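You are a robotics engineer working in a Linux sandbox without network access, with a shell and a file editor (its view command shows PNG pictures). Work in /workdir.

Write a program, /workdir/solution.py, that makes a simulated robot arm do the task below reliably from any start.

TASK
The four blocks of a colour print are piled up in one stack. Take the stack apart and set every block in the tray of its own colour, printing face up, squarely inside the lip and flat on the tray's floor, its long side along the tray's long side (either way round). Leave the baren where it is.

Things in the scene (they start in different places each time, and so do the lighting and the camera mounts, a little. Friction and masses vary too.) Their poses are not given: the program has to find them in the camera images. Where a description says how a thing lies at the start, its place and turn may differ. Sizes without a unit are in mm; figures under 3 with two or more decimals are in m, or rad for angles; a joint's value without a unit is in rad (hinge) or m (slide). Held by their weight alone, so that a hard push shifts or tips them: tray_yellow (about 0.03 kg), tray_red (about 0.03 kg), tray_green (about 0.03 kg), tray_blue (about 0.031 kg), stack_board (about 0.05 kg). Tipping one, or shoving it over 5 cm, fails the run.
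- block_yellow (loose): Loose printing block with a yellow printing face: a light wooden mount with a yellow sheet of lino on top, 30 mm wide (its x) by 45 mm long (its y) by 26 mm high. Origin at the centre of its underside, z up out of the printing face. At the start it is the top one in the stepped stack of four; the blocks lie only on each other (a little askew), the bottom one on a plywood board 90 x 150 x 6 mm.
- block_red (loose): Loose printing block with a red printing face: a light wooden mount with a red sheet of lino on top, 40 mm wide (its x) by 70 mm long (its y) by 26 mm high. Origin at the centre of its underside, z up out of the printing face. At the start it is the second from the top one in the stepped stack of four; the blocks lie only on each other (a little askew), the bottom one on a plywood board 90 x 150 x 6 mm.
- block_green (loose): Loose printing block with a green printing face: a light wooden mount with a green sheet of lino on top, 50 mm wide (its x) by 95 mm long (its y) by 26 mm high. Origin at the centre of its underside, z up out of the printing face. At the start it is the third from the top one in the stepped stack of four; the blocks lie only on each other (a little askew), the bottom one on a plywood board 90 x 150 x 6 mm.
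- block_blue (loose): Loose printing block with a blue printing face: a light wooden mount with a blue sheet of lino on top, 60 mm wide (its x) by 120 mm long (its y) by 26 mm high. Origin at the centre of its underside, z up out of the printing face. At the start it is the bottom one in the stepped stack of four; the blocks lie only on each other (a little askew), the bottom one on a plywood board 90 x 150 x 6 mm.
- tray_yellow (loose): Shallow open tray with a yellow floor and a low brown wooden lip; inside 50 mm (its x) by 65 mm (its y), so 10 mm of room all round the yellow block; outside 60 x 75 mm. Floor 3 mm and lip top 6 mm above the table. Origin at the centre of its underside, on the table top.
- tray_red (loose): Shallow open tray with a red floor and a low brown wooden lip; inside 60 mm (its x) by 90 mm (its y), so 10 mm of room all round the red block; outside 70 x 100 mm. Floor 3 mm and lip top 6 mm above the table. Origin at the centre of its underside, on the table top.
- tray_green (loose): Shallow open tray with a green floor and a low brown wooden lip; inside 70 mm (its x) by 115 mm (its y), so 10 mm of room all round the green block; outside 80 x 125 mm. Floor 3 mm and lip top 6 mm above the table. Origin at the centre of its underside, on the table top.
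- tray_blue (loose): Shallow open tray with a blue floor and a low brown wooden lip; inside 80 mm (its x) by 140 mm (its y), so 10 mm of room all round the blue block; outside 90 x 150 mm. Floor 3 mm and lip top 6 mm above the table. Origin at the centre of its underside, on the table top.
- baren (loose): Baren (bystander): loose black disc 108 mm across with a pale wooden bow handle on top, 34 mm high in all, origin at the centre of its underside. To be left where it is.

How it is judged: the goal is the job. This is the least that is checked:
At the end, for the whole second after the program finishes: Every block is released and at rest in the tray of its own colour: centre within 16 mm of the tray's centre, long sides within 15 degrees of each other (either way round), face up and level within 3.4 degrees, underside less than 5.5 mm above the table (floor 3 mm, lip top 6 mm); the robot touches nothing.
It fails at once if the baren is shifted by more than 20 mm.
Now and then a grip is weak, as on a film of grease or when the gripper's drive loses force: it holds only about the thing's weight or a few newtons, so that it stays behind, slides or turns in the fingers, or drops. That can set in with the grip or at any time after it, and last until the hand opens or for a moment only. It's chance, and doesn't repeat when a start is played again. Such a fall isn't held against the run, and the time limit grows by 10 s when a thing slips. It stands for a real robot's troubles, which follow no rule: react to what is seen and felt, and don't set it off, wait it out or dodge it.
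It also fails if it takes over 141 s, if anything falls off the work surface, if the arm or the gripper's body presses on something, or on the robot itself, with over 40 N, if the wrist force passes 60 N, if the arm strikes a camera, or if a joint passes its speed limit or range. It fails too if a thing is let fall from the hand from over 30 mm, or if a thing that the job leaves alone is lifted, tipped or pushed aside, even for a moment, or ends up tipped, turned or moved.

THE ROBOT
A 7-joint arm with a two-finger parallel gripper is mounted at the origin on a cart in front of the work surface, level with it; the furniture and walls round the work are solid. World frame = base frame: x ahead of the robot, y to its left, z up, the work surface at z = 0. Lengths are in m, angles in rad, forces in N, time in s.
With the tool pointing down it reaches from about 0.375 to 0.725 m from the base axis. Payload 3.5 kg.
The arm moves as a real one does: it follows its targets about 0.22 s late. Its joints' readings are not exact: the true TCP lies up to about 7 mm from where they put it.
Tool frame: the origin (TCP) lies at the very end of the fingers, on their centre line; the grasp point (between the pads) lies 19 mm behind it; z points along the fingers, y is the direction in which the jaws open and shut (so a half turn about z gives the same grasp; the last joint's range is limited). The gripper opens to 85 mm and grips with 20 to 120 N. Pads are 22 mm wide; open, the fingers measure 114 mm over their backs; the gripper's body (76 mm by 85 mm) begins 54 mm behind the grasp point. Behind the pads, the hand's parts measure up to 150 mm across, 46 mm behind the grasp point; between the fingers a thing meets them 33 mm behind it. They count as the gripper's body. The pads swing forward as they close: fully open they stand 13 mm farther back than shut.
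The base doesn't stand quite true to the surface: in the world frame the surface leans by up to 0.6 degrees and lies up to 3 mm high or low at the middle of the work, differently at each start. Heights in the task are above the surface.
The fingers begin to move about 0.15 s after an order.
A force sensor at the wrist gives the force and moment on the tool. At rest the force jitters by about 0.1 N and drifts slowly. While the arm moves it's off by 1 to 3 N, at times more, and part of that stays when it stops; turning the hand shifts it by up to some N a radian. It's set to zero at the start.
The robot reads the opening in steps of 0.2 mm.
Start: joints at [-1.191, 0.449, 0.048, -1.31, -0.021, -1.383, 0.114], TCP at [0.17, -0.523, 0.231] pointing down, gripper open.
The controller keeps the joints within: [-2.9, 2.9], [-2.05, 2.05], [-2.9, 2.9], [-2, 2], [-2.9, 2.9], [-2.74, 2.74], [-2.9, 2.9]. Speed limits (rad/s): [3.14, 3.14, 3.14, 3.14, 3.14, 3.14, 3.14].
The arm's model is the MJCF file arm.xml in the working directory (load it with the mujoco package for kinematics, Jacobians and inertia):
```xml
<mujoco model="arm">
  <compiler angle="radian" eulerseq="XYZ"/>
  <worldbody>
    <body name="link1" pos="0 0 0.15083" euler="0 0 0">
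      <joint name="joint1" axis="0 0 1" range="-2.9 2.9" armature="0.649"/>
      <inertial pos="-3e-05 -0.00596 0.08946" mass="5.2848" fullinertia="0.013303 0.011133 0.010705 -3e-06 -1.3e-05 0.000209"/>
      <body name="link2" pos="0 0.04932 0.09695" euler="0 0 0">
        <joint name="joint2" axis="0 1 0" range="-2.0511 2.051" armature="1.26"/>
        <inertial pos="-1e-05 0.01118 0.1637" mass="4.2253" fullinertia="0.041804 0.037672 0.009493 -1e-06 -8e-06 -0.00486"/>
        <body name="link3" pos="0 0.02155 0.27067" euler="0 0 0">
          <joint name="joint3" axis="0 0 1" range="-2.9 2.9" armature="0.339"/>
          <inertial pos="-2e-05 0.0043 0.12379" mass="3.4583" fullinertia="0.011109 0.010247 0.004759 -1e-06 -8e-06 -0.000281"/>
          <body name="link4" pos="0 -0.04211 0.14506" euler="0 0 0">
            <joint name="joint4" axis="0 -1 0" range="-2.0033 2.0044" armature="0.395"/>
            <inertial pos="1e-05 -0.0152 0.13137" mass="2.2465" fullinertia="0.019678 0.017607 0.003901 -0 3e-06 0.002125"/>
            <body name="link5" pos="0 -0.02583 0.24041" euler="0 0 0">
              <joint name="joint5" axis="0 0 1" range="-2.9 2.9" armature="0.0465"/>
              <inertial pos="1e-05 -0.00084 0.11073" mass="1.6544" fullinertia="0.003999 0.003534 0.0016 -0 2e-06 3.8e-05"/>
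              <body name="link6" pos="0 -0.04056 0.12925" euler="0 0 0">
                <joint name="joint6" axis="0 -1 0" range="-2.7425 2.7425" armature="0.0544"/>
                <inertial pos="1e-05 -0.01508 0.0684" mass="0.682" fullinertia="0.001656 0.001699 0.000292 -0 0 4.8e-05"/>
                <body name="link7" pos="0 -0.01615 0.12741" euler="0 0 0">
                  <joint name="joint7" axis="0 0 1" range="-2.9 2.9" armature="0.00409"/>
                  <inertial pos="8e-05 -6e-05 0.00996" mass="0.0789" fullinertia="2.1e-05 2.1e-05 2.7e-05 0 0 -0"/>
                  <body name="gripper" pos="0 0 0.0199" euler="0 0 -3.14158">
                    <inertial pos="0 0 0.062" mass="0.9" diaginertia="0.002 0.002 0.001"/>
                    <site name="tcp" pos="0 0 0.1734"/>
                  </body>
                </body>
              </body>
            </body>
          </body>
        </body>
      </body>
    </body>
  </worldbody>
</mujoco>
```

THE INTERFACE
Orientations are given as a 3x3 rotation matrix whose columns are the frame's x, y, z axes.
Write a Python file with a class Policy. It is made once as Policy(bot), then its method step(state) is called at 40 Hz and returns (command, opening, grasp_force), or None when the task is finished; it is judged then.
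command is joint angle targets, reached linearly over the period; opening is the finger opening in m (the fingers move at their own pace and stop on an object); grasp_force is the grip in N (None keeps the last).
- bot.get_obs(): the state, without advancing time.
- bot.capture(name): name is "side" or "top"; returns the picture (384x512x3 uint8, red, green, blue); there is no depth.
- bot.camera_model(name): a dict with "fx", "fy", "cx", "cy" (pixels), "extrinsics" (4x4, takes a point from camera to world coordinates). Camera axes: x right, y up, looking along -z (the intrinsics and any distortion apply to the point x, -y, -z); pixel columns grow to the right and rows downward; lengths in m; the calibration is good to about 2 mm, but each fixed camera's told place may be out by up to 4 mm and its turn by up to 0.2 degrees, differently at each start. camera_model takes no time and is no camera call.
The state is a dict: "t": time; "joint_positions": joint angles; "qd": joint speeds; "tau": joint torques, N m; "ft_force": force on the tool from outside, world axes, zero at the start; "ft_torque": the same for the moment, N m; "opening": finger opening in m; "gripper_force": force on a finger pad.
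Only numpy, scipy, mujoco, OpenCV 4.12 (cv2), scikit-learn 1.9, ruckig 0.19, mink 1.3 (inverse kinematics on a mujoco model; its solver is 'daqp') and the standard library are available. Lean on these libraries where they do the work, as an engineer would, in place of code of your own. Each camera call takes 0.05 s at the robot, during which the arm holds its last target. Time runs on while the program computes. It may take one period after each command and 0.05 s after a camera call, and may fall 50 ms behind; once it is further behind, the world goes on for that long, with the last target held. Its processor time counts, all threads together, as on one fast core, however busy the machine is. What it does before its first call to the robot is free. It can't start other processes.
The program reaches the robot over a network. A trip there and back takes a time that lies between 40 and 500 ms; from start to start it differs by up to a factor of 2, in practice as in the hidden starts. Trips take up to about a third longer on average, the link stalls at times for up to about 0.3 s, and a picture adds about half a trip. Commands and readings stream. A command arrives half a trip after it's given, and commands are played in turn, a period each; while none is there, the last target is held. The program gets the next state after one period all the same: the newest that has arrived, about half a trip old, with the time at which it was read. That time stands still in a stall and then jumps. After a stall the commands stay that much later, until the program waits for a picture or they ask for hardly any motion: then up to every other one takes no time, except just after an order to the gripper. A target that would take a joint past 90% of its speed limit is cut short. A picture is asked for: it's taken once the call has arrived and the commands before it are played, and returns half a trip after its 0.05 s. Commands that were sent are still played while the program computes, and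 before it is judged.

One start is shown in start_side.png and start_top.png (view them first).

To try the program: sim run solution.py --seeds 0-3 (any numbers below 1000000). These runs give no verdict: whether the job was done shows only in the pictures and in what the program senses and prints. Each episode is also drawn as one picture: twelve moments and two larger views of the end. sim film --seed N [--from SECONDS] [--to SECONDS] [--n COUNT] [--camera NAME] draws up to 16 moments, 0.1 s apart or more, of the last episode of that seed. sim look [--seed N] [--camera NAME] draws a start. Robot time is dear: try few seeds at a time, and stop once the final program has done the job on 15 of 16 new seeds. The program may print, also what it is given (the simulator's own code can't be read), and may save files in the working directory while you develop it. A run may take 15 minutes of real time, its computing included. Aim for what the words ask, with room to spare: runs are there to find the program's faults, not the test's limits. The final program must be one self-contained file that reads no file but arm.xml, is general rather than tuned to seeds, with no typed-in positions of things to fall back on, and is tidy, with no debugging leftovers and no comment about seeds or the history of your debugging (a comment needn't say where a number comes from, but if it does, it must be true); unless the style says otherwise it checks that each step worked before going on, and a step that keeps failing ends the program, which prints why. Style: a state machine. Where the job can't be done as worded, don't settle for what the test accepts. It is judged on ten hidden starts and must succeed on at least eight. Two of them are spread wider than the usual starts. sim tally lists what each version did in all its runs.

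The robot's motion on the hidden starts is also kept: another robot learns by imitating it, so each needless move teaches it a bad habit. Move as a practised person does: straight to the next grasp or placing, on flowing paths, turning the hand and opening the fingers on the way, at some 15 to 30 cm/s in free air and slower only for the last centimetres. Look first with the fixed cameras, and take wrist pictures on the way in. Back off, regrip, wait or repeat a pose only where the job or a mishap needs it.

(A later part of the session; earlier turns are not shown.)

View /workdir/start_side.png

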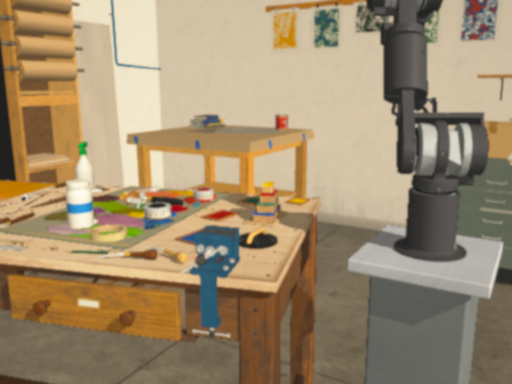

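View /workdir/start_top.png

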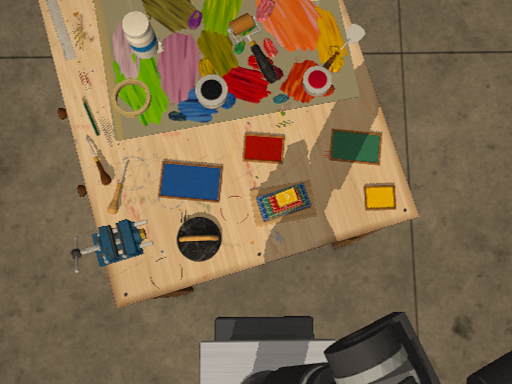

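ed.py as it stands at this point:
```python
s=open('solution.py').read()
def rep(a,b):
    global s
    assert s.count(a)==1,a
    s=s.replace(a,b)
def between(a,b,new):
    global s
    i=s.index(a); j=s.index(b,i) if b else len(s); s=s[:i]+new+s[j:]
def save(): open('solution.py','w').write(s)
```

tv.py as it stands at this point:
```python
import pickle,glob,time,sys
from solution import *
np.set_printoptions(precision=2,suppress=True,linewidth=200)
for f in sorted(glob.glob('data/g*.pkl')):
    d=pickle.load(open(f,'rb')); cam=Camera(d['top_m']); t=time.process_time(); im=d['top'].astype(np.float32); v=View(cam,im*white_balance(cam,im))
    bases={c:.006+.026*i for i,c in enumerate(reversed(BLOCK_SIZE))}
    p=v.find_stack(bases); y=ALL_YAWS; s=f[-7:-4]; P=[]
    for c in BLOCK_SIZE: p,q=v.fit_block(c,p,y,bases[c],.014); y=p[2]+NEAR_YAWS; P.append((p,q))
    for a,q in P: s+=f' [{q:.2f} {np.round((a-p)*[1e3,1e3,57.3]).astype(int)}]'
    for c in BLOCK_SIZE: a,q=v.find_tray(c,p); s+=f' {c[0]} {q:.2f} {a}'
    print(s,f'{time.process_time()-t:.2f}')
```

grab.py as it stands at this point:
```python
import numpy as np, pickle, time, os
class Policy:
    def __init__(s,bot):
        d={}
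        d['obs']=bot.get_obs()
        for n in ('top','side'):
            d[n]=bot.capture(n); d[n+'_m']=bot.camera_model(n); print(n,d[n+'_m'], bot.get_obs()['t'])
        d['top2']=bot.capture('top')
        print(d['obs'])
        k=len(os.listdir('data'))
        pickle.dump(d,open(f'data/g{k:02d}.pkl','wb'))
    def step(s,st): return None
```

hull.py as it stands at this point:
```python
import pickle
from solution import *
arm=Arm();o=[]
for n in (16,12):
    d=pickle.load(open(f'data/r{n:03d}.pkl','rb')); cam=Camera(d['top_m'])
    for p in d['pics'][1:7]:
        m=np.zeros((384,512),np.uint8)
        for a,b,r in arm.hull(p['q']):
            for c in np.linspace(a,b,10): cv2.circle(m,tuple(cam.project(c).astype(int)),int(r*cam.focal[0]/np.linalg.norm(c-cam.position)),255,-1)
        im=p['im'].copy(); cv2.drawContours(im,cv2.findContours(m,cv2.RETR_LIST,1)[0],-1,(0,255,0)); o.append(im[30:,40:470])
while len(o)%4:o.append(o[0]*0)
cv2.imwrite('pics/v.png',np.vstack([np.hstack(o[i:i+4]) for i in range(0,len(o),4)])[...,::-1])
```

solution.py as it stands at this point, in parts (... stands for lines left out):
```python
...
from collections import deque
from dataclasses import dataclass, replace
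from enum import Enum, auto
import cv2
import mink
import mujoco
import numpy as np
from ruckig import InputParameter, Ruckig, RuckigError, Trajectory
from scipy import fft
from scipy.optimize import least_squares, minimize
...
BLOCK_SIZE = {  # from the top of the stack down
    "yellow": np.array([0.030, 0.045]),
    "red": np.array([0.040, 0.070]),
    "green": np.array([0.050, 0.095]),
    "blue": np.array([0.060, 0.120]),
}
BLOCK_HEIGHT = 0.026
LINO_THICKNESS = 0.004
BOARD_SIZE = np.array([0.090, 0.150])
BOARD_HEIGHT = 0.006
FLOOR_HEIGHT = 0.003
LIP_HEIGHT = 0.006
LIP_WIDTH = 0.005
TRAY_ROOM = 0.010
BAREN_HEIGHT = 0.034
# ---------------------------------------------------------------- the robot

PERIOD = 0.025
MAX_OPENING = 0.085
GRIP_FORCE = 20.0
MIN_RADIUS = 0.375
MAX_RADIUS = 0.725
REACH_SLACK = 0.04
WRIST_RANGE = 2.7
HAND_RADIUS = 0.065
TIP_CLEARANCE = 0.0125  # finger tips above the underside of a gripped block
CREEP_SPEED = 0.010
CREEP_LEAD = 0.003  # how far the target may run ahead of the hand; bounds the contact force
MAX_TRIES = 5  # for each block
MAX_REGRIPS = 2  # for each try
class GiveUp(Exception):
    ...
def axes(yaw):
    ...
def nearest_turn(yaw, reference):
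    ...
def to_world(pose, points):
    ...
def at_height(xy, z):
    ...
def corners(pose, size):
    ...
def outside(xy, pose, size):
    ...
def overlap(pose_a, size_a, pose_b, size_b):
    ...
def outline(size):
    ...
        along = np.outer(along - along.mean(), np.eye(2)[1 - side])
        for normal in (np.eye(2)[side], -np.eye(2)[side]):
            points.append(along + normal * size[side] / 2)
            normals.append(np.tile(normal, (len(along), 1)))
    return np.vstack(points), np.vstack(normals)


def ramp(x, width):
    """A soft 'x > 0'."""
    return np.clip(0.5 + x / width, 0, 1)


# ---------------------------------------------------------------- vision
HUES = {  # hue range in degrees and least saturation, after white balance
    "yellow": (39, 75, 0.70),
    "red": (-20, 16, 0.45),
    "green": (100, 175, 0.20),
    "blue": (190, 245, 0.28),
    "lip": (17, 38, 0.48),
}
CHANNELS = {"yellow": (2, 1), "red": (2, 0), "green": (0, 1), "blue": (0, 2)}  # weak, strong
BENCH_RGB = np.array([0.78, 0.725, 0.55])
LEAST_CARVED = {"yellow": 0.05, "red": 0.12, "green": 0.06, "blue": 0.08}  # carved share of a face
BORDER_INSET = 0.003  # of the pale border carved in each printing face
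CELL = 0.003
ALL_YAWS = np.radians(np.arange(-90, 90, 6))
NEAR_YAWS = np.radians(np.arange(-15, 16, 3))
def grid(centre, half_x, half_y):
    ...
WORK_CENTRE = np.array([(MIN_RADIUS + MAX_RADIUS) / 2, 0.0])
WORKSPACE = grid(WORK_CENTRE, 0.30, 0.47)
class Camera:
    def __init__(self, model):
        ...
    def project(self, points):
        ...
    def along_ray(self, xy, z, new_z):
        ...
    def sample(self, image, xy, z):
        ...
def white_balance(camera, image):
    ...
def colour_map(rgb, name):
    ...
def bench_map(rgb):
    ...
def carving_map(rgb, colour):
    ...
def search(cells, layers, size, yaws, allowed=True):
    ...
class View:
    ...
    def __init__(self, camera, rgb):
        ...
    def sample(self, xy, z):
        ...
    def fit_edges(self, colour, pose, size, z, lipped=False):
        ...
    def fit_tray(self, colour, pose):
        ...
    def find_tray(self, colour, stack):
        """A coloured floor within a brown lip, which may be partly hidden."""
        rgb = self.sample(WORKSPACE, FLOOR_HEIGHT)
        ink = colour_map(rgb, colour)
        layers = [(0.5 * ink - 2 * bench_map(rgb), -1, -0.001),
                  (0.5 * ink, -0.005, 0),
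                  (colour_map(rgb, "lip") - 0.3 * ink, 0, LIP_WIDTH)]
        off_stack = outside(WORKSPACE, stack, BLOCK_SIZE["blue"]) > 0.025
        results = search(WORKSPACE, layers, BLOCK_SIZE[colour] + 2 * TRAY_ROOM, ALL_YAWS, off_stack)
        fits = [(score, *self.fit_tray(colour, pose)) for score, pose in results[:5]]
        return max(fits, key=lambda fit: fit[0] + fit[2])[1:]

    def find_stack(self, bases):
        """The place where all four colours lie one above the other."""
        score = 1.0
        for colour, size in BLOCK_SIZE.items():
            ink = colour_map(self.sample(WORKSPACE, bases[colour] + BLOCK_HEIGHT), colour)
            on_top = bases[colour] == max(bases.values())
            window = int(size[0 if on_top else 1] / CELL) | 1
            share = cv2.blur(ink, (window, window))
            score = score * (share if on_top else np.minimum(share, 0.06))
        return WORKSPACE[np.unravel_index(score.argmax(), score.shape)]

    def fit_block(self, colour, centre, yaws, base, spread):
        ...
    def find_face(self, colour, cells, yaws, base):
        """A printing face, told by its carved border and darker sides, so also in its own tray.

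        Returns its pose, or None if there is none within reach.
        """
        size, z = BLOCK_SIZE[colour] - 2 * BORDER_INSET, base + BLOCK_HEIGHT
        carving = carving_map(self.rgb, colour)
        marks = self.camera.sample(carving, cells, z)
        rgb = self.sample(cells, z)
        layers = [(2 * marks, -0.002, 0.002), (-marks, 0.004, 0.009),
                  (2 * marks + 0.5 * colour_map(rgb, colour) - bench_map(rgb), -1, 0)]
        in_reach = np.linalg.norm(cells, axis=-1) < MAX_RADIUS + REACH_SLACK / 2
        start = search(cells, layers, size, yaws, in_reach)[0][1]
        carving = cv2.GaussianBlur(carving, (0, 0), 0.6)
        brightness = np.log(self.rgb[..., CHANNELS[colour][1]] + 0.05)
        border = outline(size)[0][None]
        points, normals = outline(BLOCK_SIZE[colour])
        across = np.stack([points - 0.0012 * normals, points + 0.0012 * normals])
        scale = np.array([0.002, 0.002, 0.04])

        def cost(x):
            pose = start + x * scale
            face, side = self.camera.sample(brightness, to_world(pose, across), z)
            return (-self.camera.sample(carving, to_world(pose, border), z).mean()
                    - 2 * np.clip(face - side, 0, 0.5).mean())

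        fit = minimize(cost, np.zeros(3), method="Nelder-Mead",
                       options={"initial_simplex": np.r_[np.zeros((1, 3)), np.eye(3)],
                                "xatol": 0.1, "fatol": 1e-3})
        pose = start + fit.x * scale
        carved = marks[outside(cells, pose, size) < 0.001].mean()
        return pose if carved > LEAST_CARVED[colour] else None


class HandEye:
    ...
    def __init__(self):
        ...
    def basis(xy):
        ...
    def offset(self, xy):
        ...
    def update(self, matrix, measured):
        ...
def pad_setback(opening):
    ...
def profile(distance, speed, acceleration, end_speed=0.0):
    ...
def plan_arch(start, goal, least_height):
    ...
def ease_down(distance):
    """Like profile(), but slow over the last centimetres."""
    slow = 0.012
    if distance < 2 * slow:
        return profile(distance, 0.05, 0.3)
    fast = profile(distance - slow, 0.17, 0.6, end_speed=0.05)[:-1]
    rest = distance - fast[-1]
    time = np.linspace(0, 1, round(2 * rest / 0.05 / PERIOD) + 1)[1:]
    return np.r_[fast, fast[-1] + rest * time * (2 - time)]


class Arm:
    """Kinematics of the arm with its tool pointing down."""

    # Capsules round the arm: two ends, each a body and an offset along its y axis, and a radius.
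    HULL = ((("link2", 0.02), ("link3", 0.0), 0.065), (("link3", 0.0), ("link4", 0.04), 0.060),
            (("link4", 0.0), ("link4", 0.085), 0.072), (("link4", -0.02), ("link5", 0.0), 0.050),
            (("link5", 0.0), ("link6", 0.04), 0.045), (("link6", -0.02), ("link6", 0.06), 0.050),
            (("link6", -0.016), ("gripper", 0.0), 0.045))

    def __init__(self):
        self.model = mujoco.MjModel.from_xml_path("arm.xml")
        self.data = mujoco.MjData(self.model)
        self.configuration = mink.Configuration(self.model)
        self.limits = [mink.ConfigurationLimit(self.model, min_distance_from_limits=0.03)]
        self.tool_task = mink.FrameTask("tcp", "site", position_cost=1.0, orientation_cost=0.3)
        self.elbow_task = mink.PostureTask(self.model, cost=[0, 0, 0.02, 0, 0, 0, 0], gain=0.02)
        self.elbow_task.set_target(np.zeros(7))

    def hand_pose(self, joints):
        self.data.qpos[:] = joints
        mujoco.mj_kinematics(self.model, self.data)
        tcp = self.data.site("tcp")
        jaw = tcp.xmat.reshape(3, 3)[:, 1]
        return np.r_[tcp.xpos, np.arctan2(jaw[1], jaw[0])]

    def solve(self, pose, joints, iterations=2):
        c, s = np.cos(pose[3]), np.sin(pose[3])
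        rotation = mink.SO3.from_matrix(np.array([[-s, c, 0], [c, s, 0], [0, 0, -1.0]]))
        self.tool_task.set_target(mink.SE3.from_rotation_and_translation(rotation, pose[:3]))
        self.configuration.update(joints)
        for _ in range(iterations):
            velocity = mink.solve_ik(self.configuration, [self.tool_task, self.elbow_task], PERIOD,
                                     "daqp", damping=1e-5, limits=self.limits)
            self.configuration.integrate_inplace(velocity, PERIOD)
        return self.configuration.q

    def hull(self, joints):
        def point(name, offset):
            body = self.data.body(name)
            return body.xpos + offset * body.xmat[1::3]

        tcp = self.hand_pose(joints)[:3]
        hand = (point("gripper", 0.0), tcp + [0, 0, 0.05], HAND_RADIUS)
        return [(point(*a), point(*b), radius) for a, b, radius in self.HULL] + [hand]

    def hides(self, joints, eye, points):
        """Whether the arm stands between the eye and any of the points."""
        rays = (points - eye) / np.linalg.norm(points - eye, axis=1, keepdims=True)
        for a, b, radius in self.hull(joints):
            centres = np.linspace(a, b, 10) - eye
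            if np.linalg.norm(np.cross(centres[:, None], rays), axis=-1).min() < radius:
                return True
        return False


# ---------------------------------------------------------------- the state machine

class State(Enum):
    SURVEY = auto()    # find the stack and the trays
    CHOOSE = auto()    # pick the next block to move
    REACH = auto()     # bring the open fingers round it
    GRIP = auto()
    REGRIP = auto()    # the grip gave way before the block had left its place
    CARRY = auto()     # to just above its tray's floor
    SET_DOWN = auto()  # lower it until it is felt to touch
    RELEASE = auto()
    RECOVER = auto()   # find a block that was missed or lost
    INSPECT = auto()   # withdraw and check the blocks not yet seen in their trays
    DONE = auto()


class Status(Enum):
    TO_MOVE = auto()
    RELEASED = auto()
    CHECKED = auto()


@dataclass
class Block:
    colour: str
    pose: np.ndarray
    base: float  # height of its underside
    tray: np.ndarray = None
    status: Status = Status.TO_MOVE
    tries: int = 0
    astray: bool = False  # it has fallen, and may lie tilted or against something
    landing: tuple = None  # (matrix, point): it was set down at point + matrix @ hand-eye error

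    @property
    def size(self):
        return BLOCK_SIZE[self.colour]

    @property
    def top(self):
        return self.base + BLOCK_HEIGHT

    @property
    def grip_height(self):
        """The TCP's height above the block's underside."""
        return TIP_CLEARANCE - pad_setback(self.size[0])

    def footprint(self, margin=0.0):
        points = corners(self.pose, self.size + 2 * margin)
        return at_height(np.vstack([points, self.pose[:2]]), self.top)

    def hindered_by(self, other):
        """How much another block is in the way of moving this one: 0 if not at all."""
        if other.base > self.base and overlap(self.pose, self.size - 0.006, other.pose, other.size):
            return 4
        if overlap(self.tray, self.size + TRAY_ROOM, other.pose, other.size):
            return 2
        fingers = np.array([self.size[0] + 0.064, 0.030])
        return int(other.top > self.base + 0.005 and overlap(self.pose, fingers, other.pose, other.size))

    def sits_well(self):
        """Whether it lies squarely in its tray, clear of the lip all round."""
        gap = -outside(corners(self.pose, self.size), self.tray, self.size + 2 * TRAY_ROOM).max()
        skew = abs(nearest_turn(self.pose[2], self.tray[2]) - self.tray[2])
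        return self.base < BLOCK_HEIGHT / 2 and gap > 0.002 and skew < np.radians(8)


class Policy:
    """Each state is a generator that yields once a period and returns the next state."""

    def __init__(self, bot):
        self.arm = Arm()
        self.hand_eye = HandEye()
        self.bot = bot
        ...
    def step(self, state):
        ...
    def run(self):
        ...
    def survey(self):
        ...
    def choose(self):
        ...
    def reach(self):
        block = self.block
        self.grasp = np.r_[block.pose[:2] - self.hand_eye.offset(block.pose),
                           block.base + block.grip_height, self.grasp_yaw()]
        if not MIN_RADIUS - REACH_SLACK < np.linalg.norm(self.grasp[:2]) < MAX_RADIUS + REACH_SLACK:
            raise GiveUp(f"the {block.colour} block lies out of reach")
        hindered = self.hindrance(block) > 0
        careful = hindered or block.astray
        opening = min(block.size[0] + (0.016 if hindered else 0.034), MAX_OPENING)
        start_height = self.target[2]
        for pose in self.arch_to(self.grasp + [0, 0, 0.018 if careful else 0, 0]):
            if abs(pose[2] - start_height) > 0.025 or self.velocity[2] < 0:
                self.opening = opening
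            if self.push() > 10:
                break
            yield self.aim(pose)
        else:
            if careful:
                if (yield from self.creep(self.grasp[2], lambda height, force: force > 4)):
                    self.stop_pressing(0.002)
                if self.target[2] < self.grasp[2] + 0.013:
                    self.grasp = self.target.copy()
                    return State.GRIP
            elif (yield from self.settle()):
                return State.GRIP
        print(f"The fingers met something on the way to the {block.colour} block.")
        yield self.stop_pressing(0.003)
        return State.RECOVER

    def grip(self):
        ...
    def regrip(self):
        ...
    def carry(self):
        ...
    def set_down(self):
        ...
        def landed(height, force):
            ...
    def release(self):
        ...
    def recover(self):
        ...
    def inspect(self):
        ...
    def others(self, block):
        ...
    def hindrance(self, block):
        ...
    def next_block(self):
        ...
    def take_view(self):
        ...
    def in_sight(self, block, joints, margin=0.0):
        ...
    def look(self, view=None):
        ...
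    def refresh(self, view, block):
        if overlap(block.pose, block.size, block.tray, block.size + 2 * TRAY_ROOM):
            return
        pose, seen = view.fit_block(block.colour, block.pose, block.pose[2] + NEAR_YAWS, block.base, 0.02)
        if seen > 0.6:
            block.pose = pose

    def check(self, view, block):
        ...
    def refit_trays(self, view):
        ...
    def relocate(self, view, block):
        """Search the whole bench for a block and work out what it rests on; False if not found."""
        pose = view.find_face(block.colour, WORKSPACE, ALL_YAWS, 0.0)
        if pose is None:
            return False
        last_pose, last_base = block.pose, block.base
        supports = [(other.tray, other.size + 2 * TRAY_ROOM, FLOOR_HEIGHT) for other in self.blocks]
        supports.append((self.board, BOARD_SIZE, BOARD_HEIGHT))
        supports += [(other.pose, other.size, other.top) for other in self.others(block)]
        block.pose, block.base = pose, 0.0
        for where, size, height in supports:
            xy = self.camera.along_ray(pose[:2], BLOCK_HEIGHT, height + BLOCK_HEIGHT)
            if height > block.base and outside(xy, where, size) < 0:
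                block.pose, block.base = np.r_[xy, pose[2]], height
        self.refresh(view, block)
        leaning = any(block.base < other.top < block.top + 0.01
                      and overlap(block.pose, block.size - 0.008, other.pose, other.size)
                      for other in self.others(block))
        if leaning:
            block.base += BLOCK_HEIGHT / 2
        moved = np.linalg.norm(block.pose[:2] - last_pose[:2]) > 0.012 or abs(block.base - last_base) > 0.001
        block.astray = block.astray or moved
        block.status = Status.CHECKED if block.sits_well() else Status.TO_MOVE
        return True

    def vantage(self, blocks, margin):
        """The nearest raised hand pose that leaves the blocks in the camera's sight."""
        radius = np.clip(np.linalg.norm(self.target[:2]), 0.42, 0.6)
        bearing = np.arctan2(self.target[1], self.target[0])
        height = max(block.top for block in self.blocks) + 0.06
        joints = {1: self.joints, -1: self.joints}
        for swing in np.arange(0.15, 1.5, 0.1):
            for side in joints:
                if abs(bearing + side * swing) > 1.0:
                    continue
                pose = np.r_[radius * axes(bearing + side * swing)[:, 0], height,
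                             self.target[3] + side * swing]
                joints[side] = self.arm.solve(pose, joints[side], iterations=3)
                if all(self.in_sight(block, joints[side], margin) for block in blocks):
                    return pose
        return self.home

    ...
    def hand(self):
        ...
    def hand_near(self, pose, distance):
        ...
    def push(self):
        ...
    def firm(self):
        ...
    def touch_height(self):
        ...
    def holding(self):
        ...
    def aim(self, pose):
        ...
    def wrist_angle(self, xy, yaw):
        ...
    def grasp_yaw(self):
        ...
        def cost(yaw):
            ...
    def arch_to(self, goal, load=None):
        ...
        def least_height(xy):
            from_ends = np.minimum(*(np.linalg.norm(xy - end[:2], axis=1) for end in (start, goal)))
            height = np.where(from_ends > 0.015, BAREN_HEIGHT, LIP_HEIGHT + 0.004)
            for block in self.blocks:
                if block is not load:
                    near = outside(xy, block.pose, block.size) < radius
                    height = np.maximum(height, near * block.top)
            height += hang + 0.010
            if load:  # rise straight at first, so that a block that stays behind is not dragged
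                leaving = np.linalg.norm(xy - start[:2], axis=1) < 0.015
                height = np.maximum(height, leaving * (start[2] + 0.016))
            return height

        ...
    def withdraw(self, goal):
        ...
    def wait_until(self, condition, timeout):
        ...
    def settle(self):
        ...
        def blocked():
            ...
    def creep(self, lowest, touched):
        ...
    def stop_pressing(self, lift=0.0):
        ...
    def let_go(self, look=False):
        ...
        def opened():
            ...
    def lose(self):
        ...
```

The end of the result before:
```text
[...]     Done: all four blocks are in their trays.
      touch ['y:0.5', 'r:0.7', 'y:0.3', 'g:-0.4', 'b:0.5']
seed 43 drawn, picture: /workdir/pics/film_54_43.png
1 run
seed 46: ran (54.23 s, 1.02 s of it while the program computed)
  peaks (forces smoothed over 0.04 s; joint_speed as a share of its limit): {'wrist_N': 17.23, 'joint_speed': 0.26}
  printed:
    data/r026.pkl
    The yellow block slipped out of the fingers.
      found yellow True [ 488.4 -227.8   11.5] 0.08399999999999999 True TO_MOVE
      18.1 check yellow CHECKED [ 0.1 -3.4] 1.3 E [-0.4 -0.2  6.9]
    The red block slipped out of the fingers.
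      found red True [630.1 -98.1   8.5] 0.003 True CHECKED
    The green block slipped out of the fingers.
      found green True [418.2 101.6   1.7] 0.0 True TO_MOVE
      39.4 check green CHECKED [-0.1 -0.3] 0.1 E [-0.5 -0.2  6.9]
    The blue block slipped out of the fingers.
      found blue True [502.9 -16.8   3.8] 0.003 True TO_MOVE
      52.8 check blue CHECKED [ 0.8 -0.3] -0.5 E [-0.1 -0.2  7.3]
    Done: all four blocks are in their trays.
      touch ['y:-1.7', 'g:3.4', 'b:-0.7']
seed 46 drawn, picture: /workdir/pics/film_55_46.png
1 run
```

```bash
cd /workdir; python3 - <<'E'
from ed import *
rep('''            from_ends = np.minimum(*(np.linalg.norm(xy - end[:2], axis=1) for end in (start, goal)))
            height = np.where(from_ends > 0.015, BAREN_HEIGHT, LIP_HEIGHT + 0.004)
''','''            leaving, arriving = (np.linalg.norm(xy - end[:2], axis=1) < 0.015 for end in (start, goal))
            height = np.full(len(xy), BAREN_HEIGHT)
            if load:
                height[leaving | arriving] = LIP_HEIGHT + 0.004
''')
rep('''                leaving = np.linalg.norm(xy - start[:2], axis=1) < 0.015
''','')
rep('''        joints = {1: self.joints, -1: self.joints}
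''','''        inward = -1 if bearing > 0 else 1
        joints = {inward: self.joints, -inward: self.joints}
''')
rep("for block in self.blocks) + 0.06","for block in self.blocks) + 0.07")
rep('''        pose, seen = view.fit_block(block.colour, block.pose, block.pose[2] + NEAR_YAWS, block.base, 0.02)
''','''        yaws = block.pose[2] + NEAR_YAWS
        pose, seen = view.fit_block(block.colour, block.pose, yaws, block.base, 0.02)
''')
rep('''        moved = np.linalg.norm(block.pose[:2] - last_pose[:2]) > 0.012 or abs(block.base - last_base) > 0.001
        block.astray = block.astray or moved
''','''        if np.linalg.norm(np.r_[block.pose[:2], block.base] - last_place) > 0.012:
            block.astray = True
''')
rep("last_pose, last_base = block.pose, block.base","last_place = np.r_[block.pose[:2], block.base]")
rep('''    """Each state is a generator that yields once a period and returns the next state."""''','''    """Each state's handler returns the next state; those that take time yield once a period."""''')
save()
E
cat > syn.py <<'E'
import pickle,sys
from solution import *
np.set_printoptions(precision=1,suppress=True,linewidth=200)
rng=np.random.default_rng(0); o=[]; R=[]
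for k in (9,18,8,24,25,4):
    d=pickle.load(open(f'data/g{k:02d}.pkl','rb')); cam=Camera(d['top_m']); im=d['top'].astype(np.float32); rgb=im*white_balance(cam,im); v=View(cam,rgb)
    st=np.r_[v.find_stack({c:.006+.026*i for i,c in enumerate(reversed(BLOCK_SIZE))}),0]
    h,s,val=cv2.split(cv2.cvtColor(rgb,cv2.COLOR_RGB2HSV))
    vise=cv2.morphologyEx(((val<.5)|((s<.14))|(h>100)).astype(np.uint8),cv2.MORPH_CLOSE,np.ones((3,3)))
    n,lab=cv2.connectedComponents(vise); u=cam.project(np.array([.385,.32,.06])).astype(int); vise=lab==lab[u[1],u[0]]
    for c in ('yellow','red','blue'):
      t,_=v.find_tray(c,st); size=BLOCK_SIZE[c]+.03
      for i in range(5 if c!='yellow' else 12):
        p=np.array([rng.uniform(.34,.41),rng.uniform(.27,.34),rng.uniform(-.35,.35)])
        A,B=[cam.project(at_height(corners(q,size),.005)).astype(np.float32) for q in (t,p)]
        w=cv2.warpPerspective(rgb,cv2.getPerspectiveTransform(A,B),(512,384)); m=np.zeros((384,512),np.uint8); cv2.fillPoly(m,[B.round().astype(int)],1)
        x=rgb.copy(); cv2.fillPoly(x,[cam.project(at_height(corners(t,size+.008),.005)).round().astype(int)],BENCH_RGB.tolist()); mm=(m>0)&~vise; x[mm]=w[mm]
        e,q=View(cam,x).find_tray(c,st); err=np.r_[(e-p)[:2]*1e3,np.degrees(nearest_turn(e[2],p[2])-p[2])]
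        bad=np.abs(err).max()>4; R.append((mm.sum()/m.sum(),bad))
        if bad:
            print(k,c,p*[1e3,1e3,57],f'vis {mm.sum()/m.sum():.2f} seen {q:.2f}',err)
            y=(x*255).clip(0,255).astype(np.uint8); y=cv2.resize(y,None,fx=3,fy=3); cv2.polylines(y,[(cam.project(at_height(corners(e,size-.01),.005))*3+1).astype(int)],True,(255,0,255)); o.append(y[u[1]*3-130:u[1]*3+170,u[0]*3-100:u[0]*3+200])
R=np.array(R)
for a in np.arange(0,1,.1): s=(R[:,0]>=a)&(R[:,0]<a+.1); print(f'{a:.1f}',s.sum(),R[s,1].sum())
o=o[:24]
while len(o)%6:o.append(o[0]*0)
cv2.imwrite('pics/v.png',np.vstack([np.hstack(o[i:i+6]) for i in range(0,len(o),6)])[...,::-1])
E
python3 syn.py
```

View /workdir/pics/v.png

```text
9 yellow [382.5 321.1   1.7] vis 0.15 seen 0.17 [ 444.9 -196.8  -10.9]
9 yellow [405.5 327.1 -19.8] vis 0.16 seen 0.17 [ 421.9 -202.8   10.7]
9 yellow [352.3 330.4   1.7] vis 0.37 seen 0.17 [ 475.1 -206.1  -10.9]
9 yellow [408.7 318.    6. ] vis 0.26 seen 0.17 [ 418.7 -193.7  -15.2]
9 yellow [390.5 306.8  -7.6] vis 0.33 seen 0.17 [ 436.9 -182.5   -1.6]
9 red [374.  332.3  17.3] vis 0.20 seen 0.06 [ 416.  -288.8  -15.6]
18 yellow [354.  335.9  -5.4] vis 0.37 seen 0.10 [ 472.  -199.3    5.9]
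18 yellow [370.8 336.8  -0. ] vis 0.11 seen 0.10 [ 455.1 -200.2    0.5]
18 yellow [369.8 313.4  19.8] vis 0.39 seen 0.10 [ 456.2 -176.8  -19.3]
18 yellow [406.4 302.2  10.3] vis 0.43 seen 0.10 [ 419.5 -165.6   -9.8]
18 yellow [374.8 307.1  11.4] vis 0.41 seen 0.10 [ 451.1 -170.5  -10.9]
18 yellow [369.  321.4   8.4] vis 0.30 seen 0.10 [ 456.9 -184.8   -7.9]
18 yellow [404.9 337.8 -19.4] vis 0.09 seen 0.10 [ 421.  -201.2   20. ]
18 yellow [400.5 338.7  18.2] vis 0.06 seen 0.10 [ 425.5 -202.1  -17.8]
18 yellow [350.4 338.1  15.6] vis 0.41 seen 0.10 [ 475.5 -201.5  -15.1]
18 yellow [397.6 303.6 -10.7] vis 0.41 seen 0.10 [ 428.4 -167.    11.3]
18 red [396.1 334.6  -9.3] vis 0.18 seen 0.07 [ 392.6 -280.4    2.1]
18 red [393.1 305.9  17.1] vis 0.42 seen 0.07 [ 395.6 -251.6  -24.5]
8 yellow [396.7 309.2  -8.4] vis 0.33 seen 0.21 [ 436.7 -178.5   11.1]
8 yellow [368.9 327.3   5. ] vis 0.27 seen 0.21 [ 464.5 -196.5   -2.5]
8 yellow [381.6 329.4 -14.1] vis 0.12 seen 0.21 [ 451.8 -198.6   16.8]
8 yellow [368.5 333.7 -18.2] vis 0.22 seen 0.21 [ 464.9 -203.    20.9]
8 yellow [374.2 338.4  11. ] vis 0.10 seen 0.21 [ 459.2 -207.6   -8.4]
8 red [401.7 305.7  -6.2] vis 0.41 seen 0.07 [ 394.6 -262.4    9.2]
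8 red [401.6 326.9   6.7] vis 0.20 seen 0.07 [ 394.7 -283.6   -3.7]
8 red [407.1 334.8   9.9] vis 0.18 seen 0.07 [ 389.2 -291.5   -7. ]
24 yellow [380.4 312.2  18.5] vis 0.41 seen 0.25 [ 447.6 -176.6  -17.7]
24 yellow [393.6 334.1 -14.9] vis 0.17 seen 0.25 [ 434.4 -198.5   15.8]
24 red [373.7 326.9   4.1] vis 0.34 seen 0.21 [ 388.5 -272.4  -21.2]
24 red [385.9 334.  -17.3] vis 0.26 seen 0.21 [ 376.3 -279.4    0.4]
25 yellow [365.4 299.2   1.7] vis 0.47 seen 0.16 [ 456.7 -168.2    1.6]
25 yellow [392.1 329.6 -14.4] vis 0.07 seen 0.16 [ 429.9 -198.7   17.7]
25 yellow [389.3 327.5  19.2] vis 0.07 seen 0.16 [ 432.8 -196.5  -16.1]
25 yellow [399.1 299.7  19.1] vis 0.40 seen 0.16 [ 423.  -168.7  -16. ]
25 yellow [408.2 305.3  10.1] vis 0.44 seen 0.16 [ 413.8 -174.3   -6.9]
25 yellow [404.  303.3  14.5] vis 0.40 seen 0.16 [ 418.1 -172.4  -11.3]
25 yellow [369.7 311.  -15.1] vis 0.28 seen 0.16 [ 452.4 -180.1   18.4]
25 yellow [405.4 317.9  12.9] vis 0.27 seen 0.16 [ 416.7 -186.9   -9.7]
25 red [402.8 310.8 -18.3] vis 0.42 seen 0.07 [ 384.4 -267.8   21.7]
25 red [389.8 309.8  13. ] vis 0.32 seen 0.07 [ 397.3 -266.8   -9.9]
25 red [377.3 326.9  19.8] vis 0.17 seen 0.07 [ 409.9 -283.8  -16.7]
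25 red [392.7 300.7   3.5] vis 0.42 seen 0.07 [ 394.4 -257.7   -0.3]
4 yellow [406.1 284.    0.5] vis 0.66 seen 0.17 [ 421.9 -155.4    0.5]
4 yellow [395.2 309.  -11.1] vis 0.31 seen 0.17 [ 432.7 -180.4   12.1]
4 yellow [379.  270.9   8.5] vis 0.81 seen 0.17 [ 448.9 -142.3   -7.5]
4 yellow [390.2 315.2   4.4] vis 0.23 seen 0.17 [ 437.8 -186.6   -3.5]
4 yellow [367.6 339.4  16.9] vis 0.11 seen 0.17 [ 460.3 -210.8  -16. ]
4 yellow [397.5 310.9  -0.9] vis 0.29 seen 0.17 [ 430.4 -182.4    1.9]
4 red [380.6 283.4  19. ] vis 0.66 seen 0.44 [-2.6  7.3  0.1]
4 red [390.8 275.8  -5.9] vis 0.69 seen 0.08 [ 399.2 -235.1    8.8]
0.0 4 4.0
0.1 11 11.0
0.2 9 9.0
0.3 11 10.0
0.4 32 12.0
0.5 25 0.0
0.6 23 3.0
0.7 9 0.0
0.8 5 1.0
0.9 3 0.0
```

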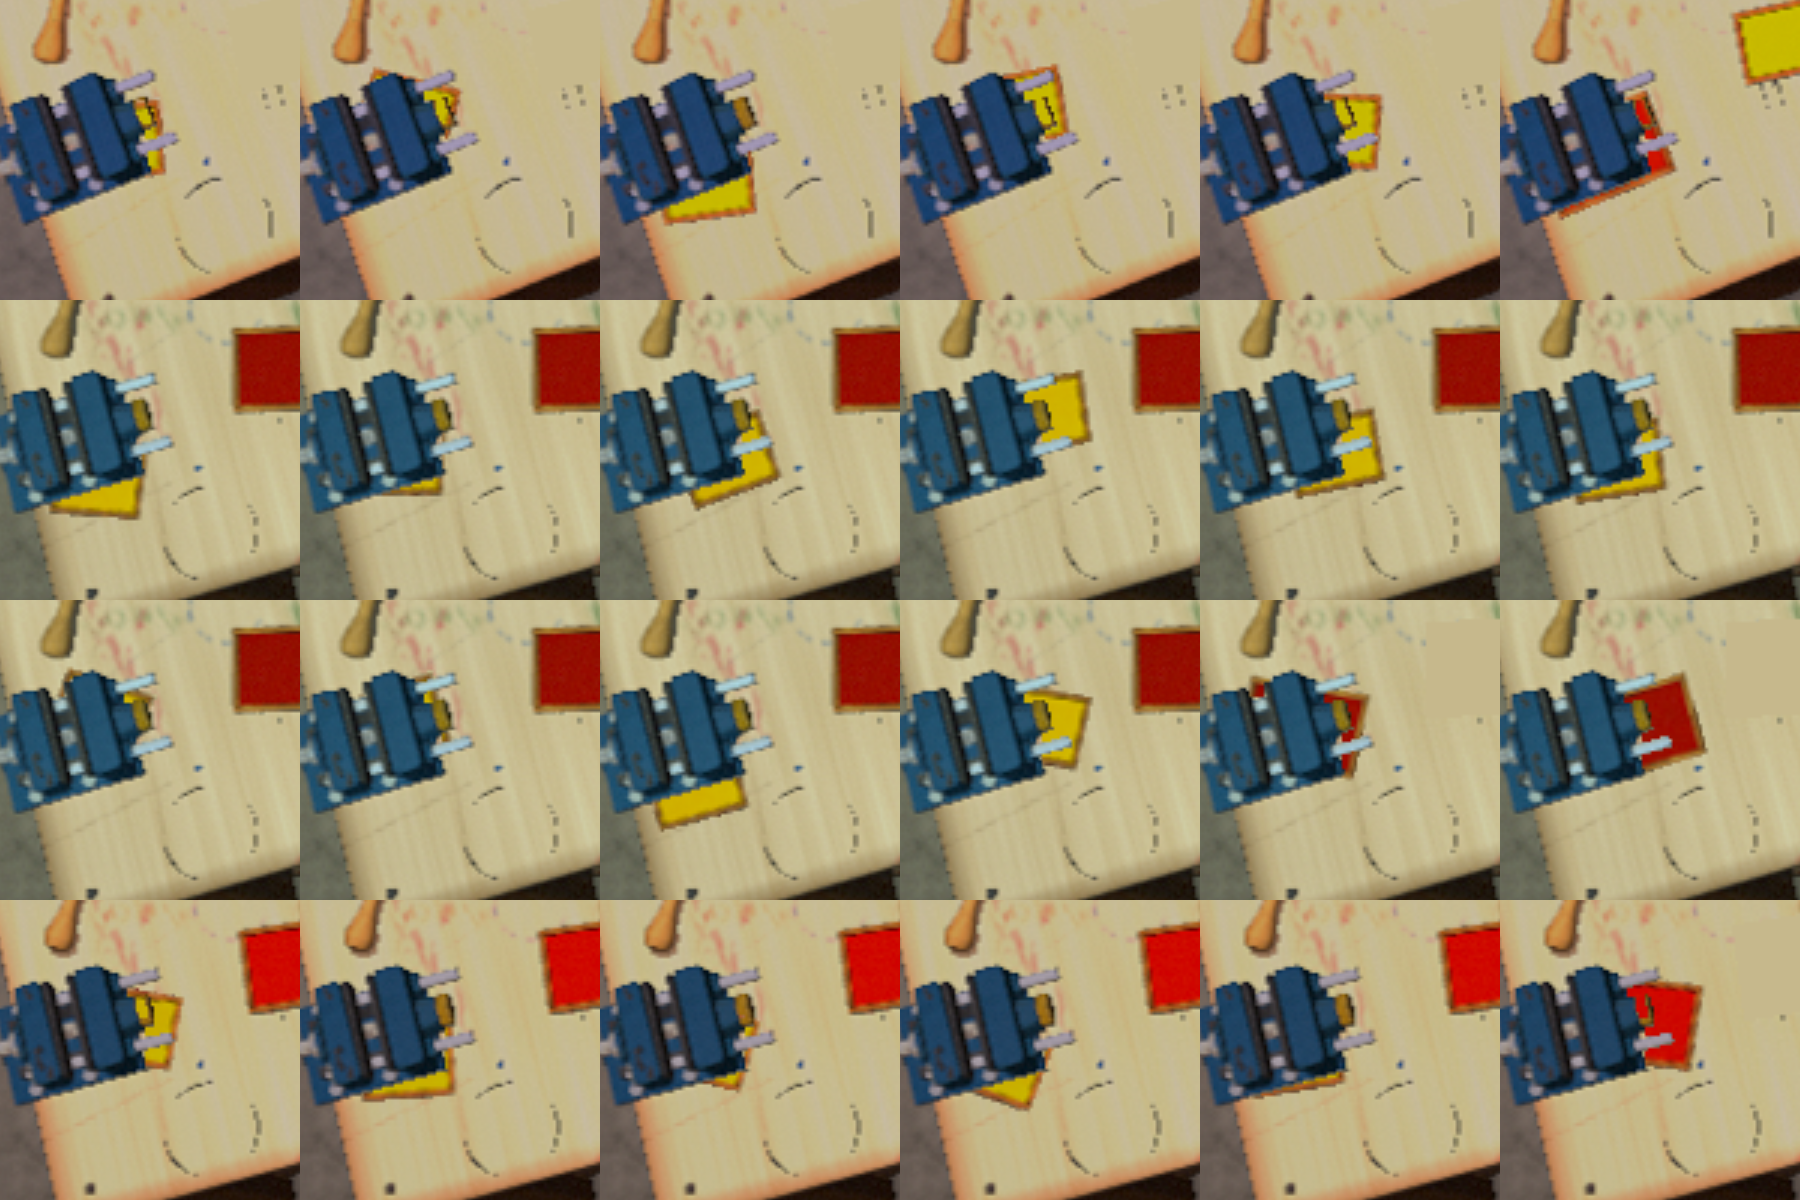

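```bash
cd /workdir; python3 - <<'E'
from ed import *
between("        layers = [(0.5 * ink - 2","    def find_stack",'''        bench = bench_map(rgb)
        lip = colour_map(rgb, "lip") * cv2.dilate(ink, np.ones((5, 5), np.uint8))
        layers = [(0.3 * ink - 2 * bench, -1, -0.001),
                  (0.5 * ink, -0.005, 0),
                  (lip - 0.3 * ink - 0.3 * bench, 0, LIP_WIDTH),
                  (-ink, LIP_WIDTH, 0.011)]
        allowed = in_reach(WORKSPACE) & (outside(WORKSPACE, stack, BLOCK_SIZE["blue"]) > 0.025)
        results = search(WORKSPACE, layers, BLOCK_SIZE[colour] + 2 * TRAY_ROOM, ALL_YAWS, allowed)
        fits = [(score, *self.fit_tray(colour, pose)) for score, pose in results[:6]]
        return max(fits, key=lambda fit: fit[0] + fit[2])[1:]

''')
rep('''        in_reach = np.linalg.norm(cells, axis=-1) < MAX_RADIUS + REACH_SLACK / 2
        start = search(cells, layers, size, yaws, in_reach)[0][1]''','''        start = search(cells, layers, size, yaws, in_reach(cells))[0][1]''')
rep('''def ramp(x, width):''','''def in_reach(xy):
    radius = np.linalg.norm(xy, axis=-1)
    return (MIN_RADIUS - 0.04 < radius) & (radius < MAX_RADIUS + 0.025)


def ramp(x, width):''')
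rep("REACH_SLACK = 0.04\n","")
rep('''        if not MIN_RADIUS - REACH_SLACK < np.linalg.norm(self.grasp[:2]) < MAX_RADIUS + REACH_SLACK:
''','''        if not in_reach(block.pose[:2]):
''')
save()
E
sed -i 's/(9,18,8,24,25,4)/(9,18,8,24,25,19)/' syn.py; python3 syn.py; python3 tv.py | cut -c1-4,75-
```

View /workdir/pics/v.png

```text
18 yellow [370.8 336.8  -0. ] vis 0.11 seen 0.18 [ 5.6 -9.8 89.4]
18 yellow [404.9 337.8 -19.4] vis 0.09 seen 0.00 [-1.9 -1.8  7.5]
18 yellow [400.5 338.7  18.2] vis 0.06 seen 0.00 [-3.5 -5.7 11.7]
8 yellow [374.2 338.4  11. ] vis 0.10 seen 0.22 [ 11.  -19.5 -89.4]
0.0 4 2.0
0.1 11 2.0
0.2 8 0.0
0.3 12 0.0
0.4 30 0.0
0.5 25 0.0
0.6 21 0.0
0.7 12 0.0
0.8 6 0.0
0.9 3 0.0
g00  1.00 [0.57 0.13 0.18] r 1.00 [ 0.62 -0.03 -0.04] g 1.00 [ 0.62 -0.2   0.01] b 1.00 [ 0.46  0.04 -0.02] 0.68
g01  1.00 [ 0.45 -0.2  -0.2 ] r 1.00 [ 0.56 -0.02  0.09] g 1.00 [ 0.44  0.04 -0.2 ] b 1.00 [ 0.59 -0.19 -0.13] 0.68
g02 [0.4  0.27 0.04] r 1.00 [ 0.49 -0.23 -0.13] g 1.00 [0.48 0.   0.01] b 1.00 [ 0.62 -0.02  0.18] 0.68
g03 .46  0.02 -0.16] r 1.00 [ 0.48  0.26 -0.18] g 1.00 [ 0.58  0.06 -0.14] b 0.83 [0.35 0.25 0.05] 0.65
g04  1.00 [ 0.54  0.19 -0.09] r 1.00 [ 0.59 -0.02 -0.19] g 1.00 [ 0.49 -0.   -0.11] b 1.00 [ 0.5  -0.2   0.13] 0.64
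g05 .59 -0.22 -0.17] r 1.00 [ 0.46  0.15 -0.13] g 1.00 [ 0.42 -0.02 -0.02] b 0.78 [ 0.33  0.27 -0.05] 0.61
g06 .34  0.29 -0.05] r 1.00 [ 0.5  -0.12 -0.07] g 1.00 [ 0.61 -0.06  0.14] b 1.00 [0.59 0.16 0.12] 0.68
g07  1.00 [ 0.67 -0.23 -0.11] r 0.73 [0.39 0.27 0.13] g 1.00 [ 0.56  0.22 -0.09] b 1.00 [ 0.45 -0.01  0.02] 0.68
g08  1.00 [ 0.58 -0.15  0.11] r 1.00 [0.45 0.17 0.17] g 1.00 [ 0.59 -0.   -0.17] b 1.00 [0.57 0.2  0.11] 0.68
g09  1.00 [0.45 0.18 0.11] r 1.00 [ 0.55  0.26 -0.05] g 1.00 [ 0.48 -0.21 -0.1 ] b 1.00 [ 0.61 -0.01 -0.03] 0.74
g10  1.00 [ 0.52  0.09 -0.14] r 1.00 [ 0.65 -0.22  0.13] g 1.00 [ 0.41  0.1  -0.07] b 0.67 [0.39 0.28 0.17] 0.64
g11  1.00 [ 0.59  0.18 -0.19] r 1.00 [ 0.36  0.22 -0.15] g 1.00 [ 0.64 -0.21  0.  ] b 1.00 [0.46 0.08 0.12] 0.65
g12 ] y 1.00 [ 0.36  0.24 -0.13] r 1.00 [ 0.5  -0.25 -0.16] g 1.00 [0.44 0.   0.01] b 1.00 [ 0.62 -0.17 -0.02] 0.64
g13  1.00 [ 0.5  -0.27 -0.1 ] r 1.00 [ 0.54  0.26 -0.2 ] g 1.00 [ 0.63 -0.23  0.12] b 0.68 [ 0.37  0.29 -0.03] 0.61
g14 00 [0.45 0.01 0.15] r 1.00 [0.57 0.   0.09] g 0.75 [ 0.37  0.27 -0.17] b 1.00 [ 0.53 -0.21  0.01] 0.68
g15  1.00 [ 0.53  0.26 -0.18] r 1.00 [ 0.47  0.06 -0.06] g 0.86 [0.36 0.26 0.14] b 1.00 [ 0.62 -0.01  0.15] 0.67
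g16 [ 0.45 -0.2  -0.07] r 1.00 [ 0.61 -0.05  0.14] g 1.00 [0.53 0.21 0.08] b 1.00 [ 0.59 -0.23  0.2 ] 0.67
g17 [ 0.61  0.01 -0.06] r 0.94 [0.35 0.24 0.05] g 1.00 [ 0.5  -0.19  0.04] b 1.00 [ 0.49  0.03 -0.19] 0.64
g18  0.98 [ 0.64 -0.15 -0.17] r 1.00 [0.44 0.18 0.03] g 1.00 [ 0.62 -0.    0.09] b 1.00 [ 0.47  0.01 -0.19] 0.81
g19  1.00 [ 0.57 -0.14 -0.18] r 1.00 [ 0.42 -0.03  0.01] g 1.00 [ 0.38  0.21 -0.03] b 1.00 [0.52 0.17 0.05] 0.69
g20 00 [0.57 0.18 0.  ] r 1.00 [ 0.6  -0.02  0.2 ] g 0.99 [ 0.64 -0.21 -0.09] b 0.83 [0.34 0.24 0.13] 0.67
g21  0.62 [ 0.35  0.32 -0.16] r 1.00 [ 0.43  0.12 -0.16] g 1.00 [0.56 0.12 0.07] b 1.00 [ 0.65 -0.21  0.08] 0.64
g22  1.00 [ 0.46 -0.26  0.06] r 1.00 [0.58 0.25 0.13] g 1.00 [ 0.47  0.11 -0.18] b 1.00 [ 0.59 -0.24  0.12] 0.80
g23  0.98 [ 0.62  0.   -0.15] r 1.00 [ 0.59  0.19 -0.12] g 1.00 [ 0.47 -0.22 -0.06] b 0.90 [ 0.45  0.24 -0.05] 0.73
g24  1.00 [ 0.52 -0.27  0.01] r 1.00 [ 0.58  0.15 -0.17] g 1.00 [ 0.43  0.1  -0.03] b 1.00 [ 0.64 -0.2   0.04] 0.64
g25  1.00 [ 0.54  0.07 -0.05] r 1.00 [ 0.59 -0.06  0.11] g 1.00 [0.56 0.22 0.17] b 1.00 [ 0.55 -0.23  0.02] 0.63
```

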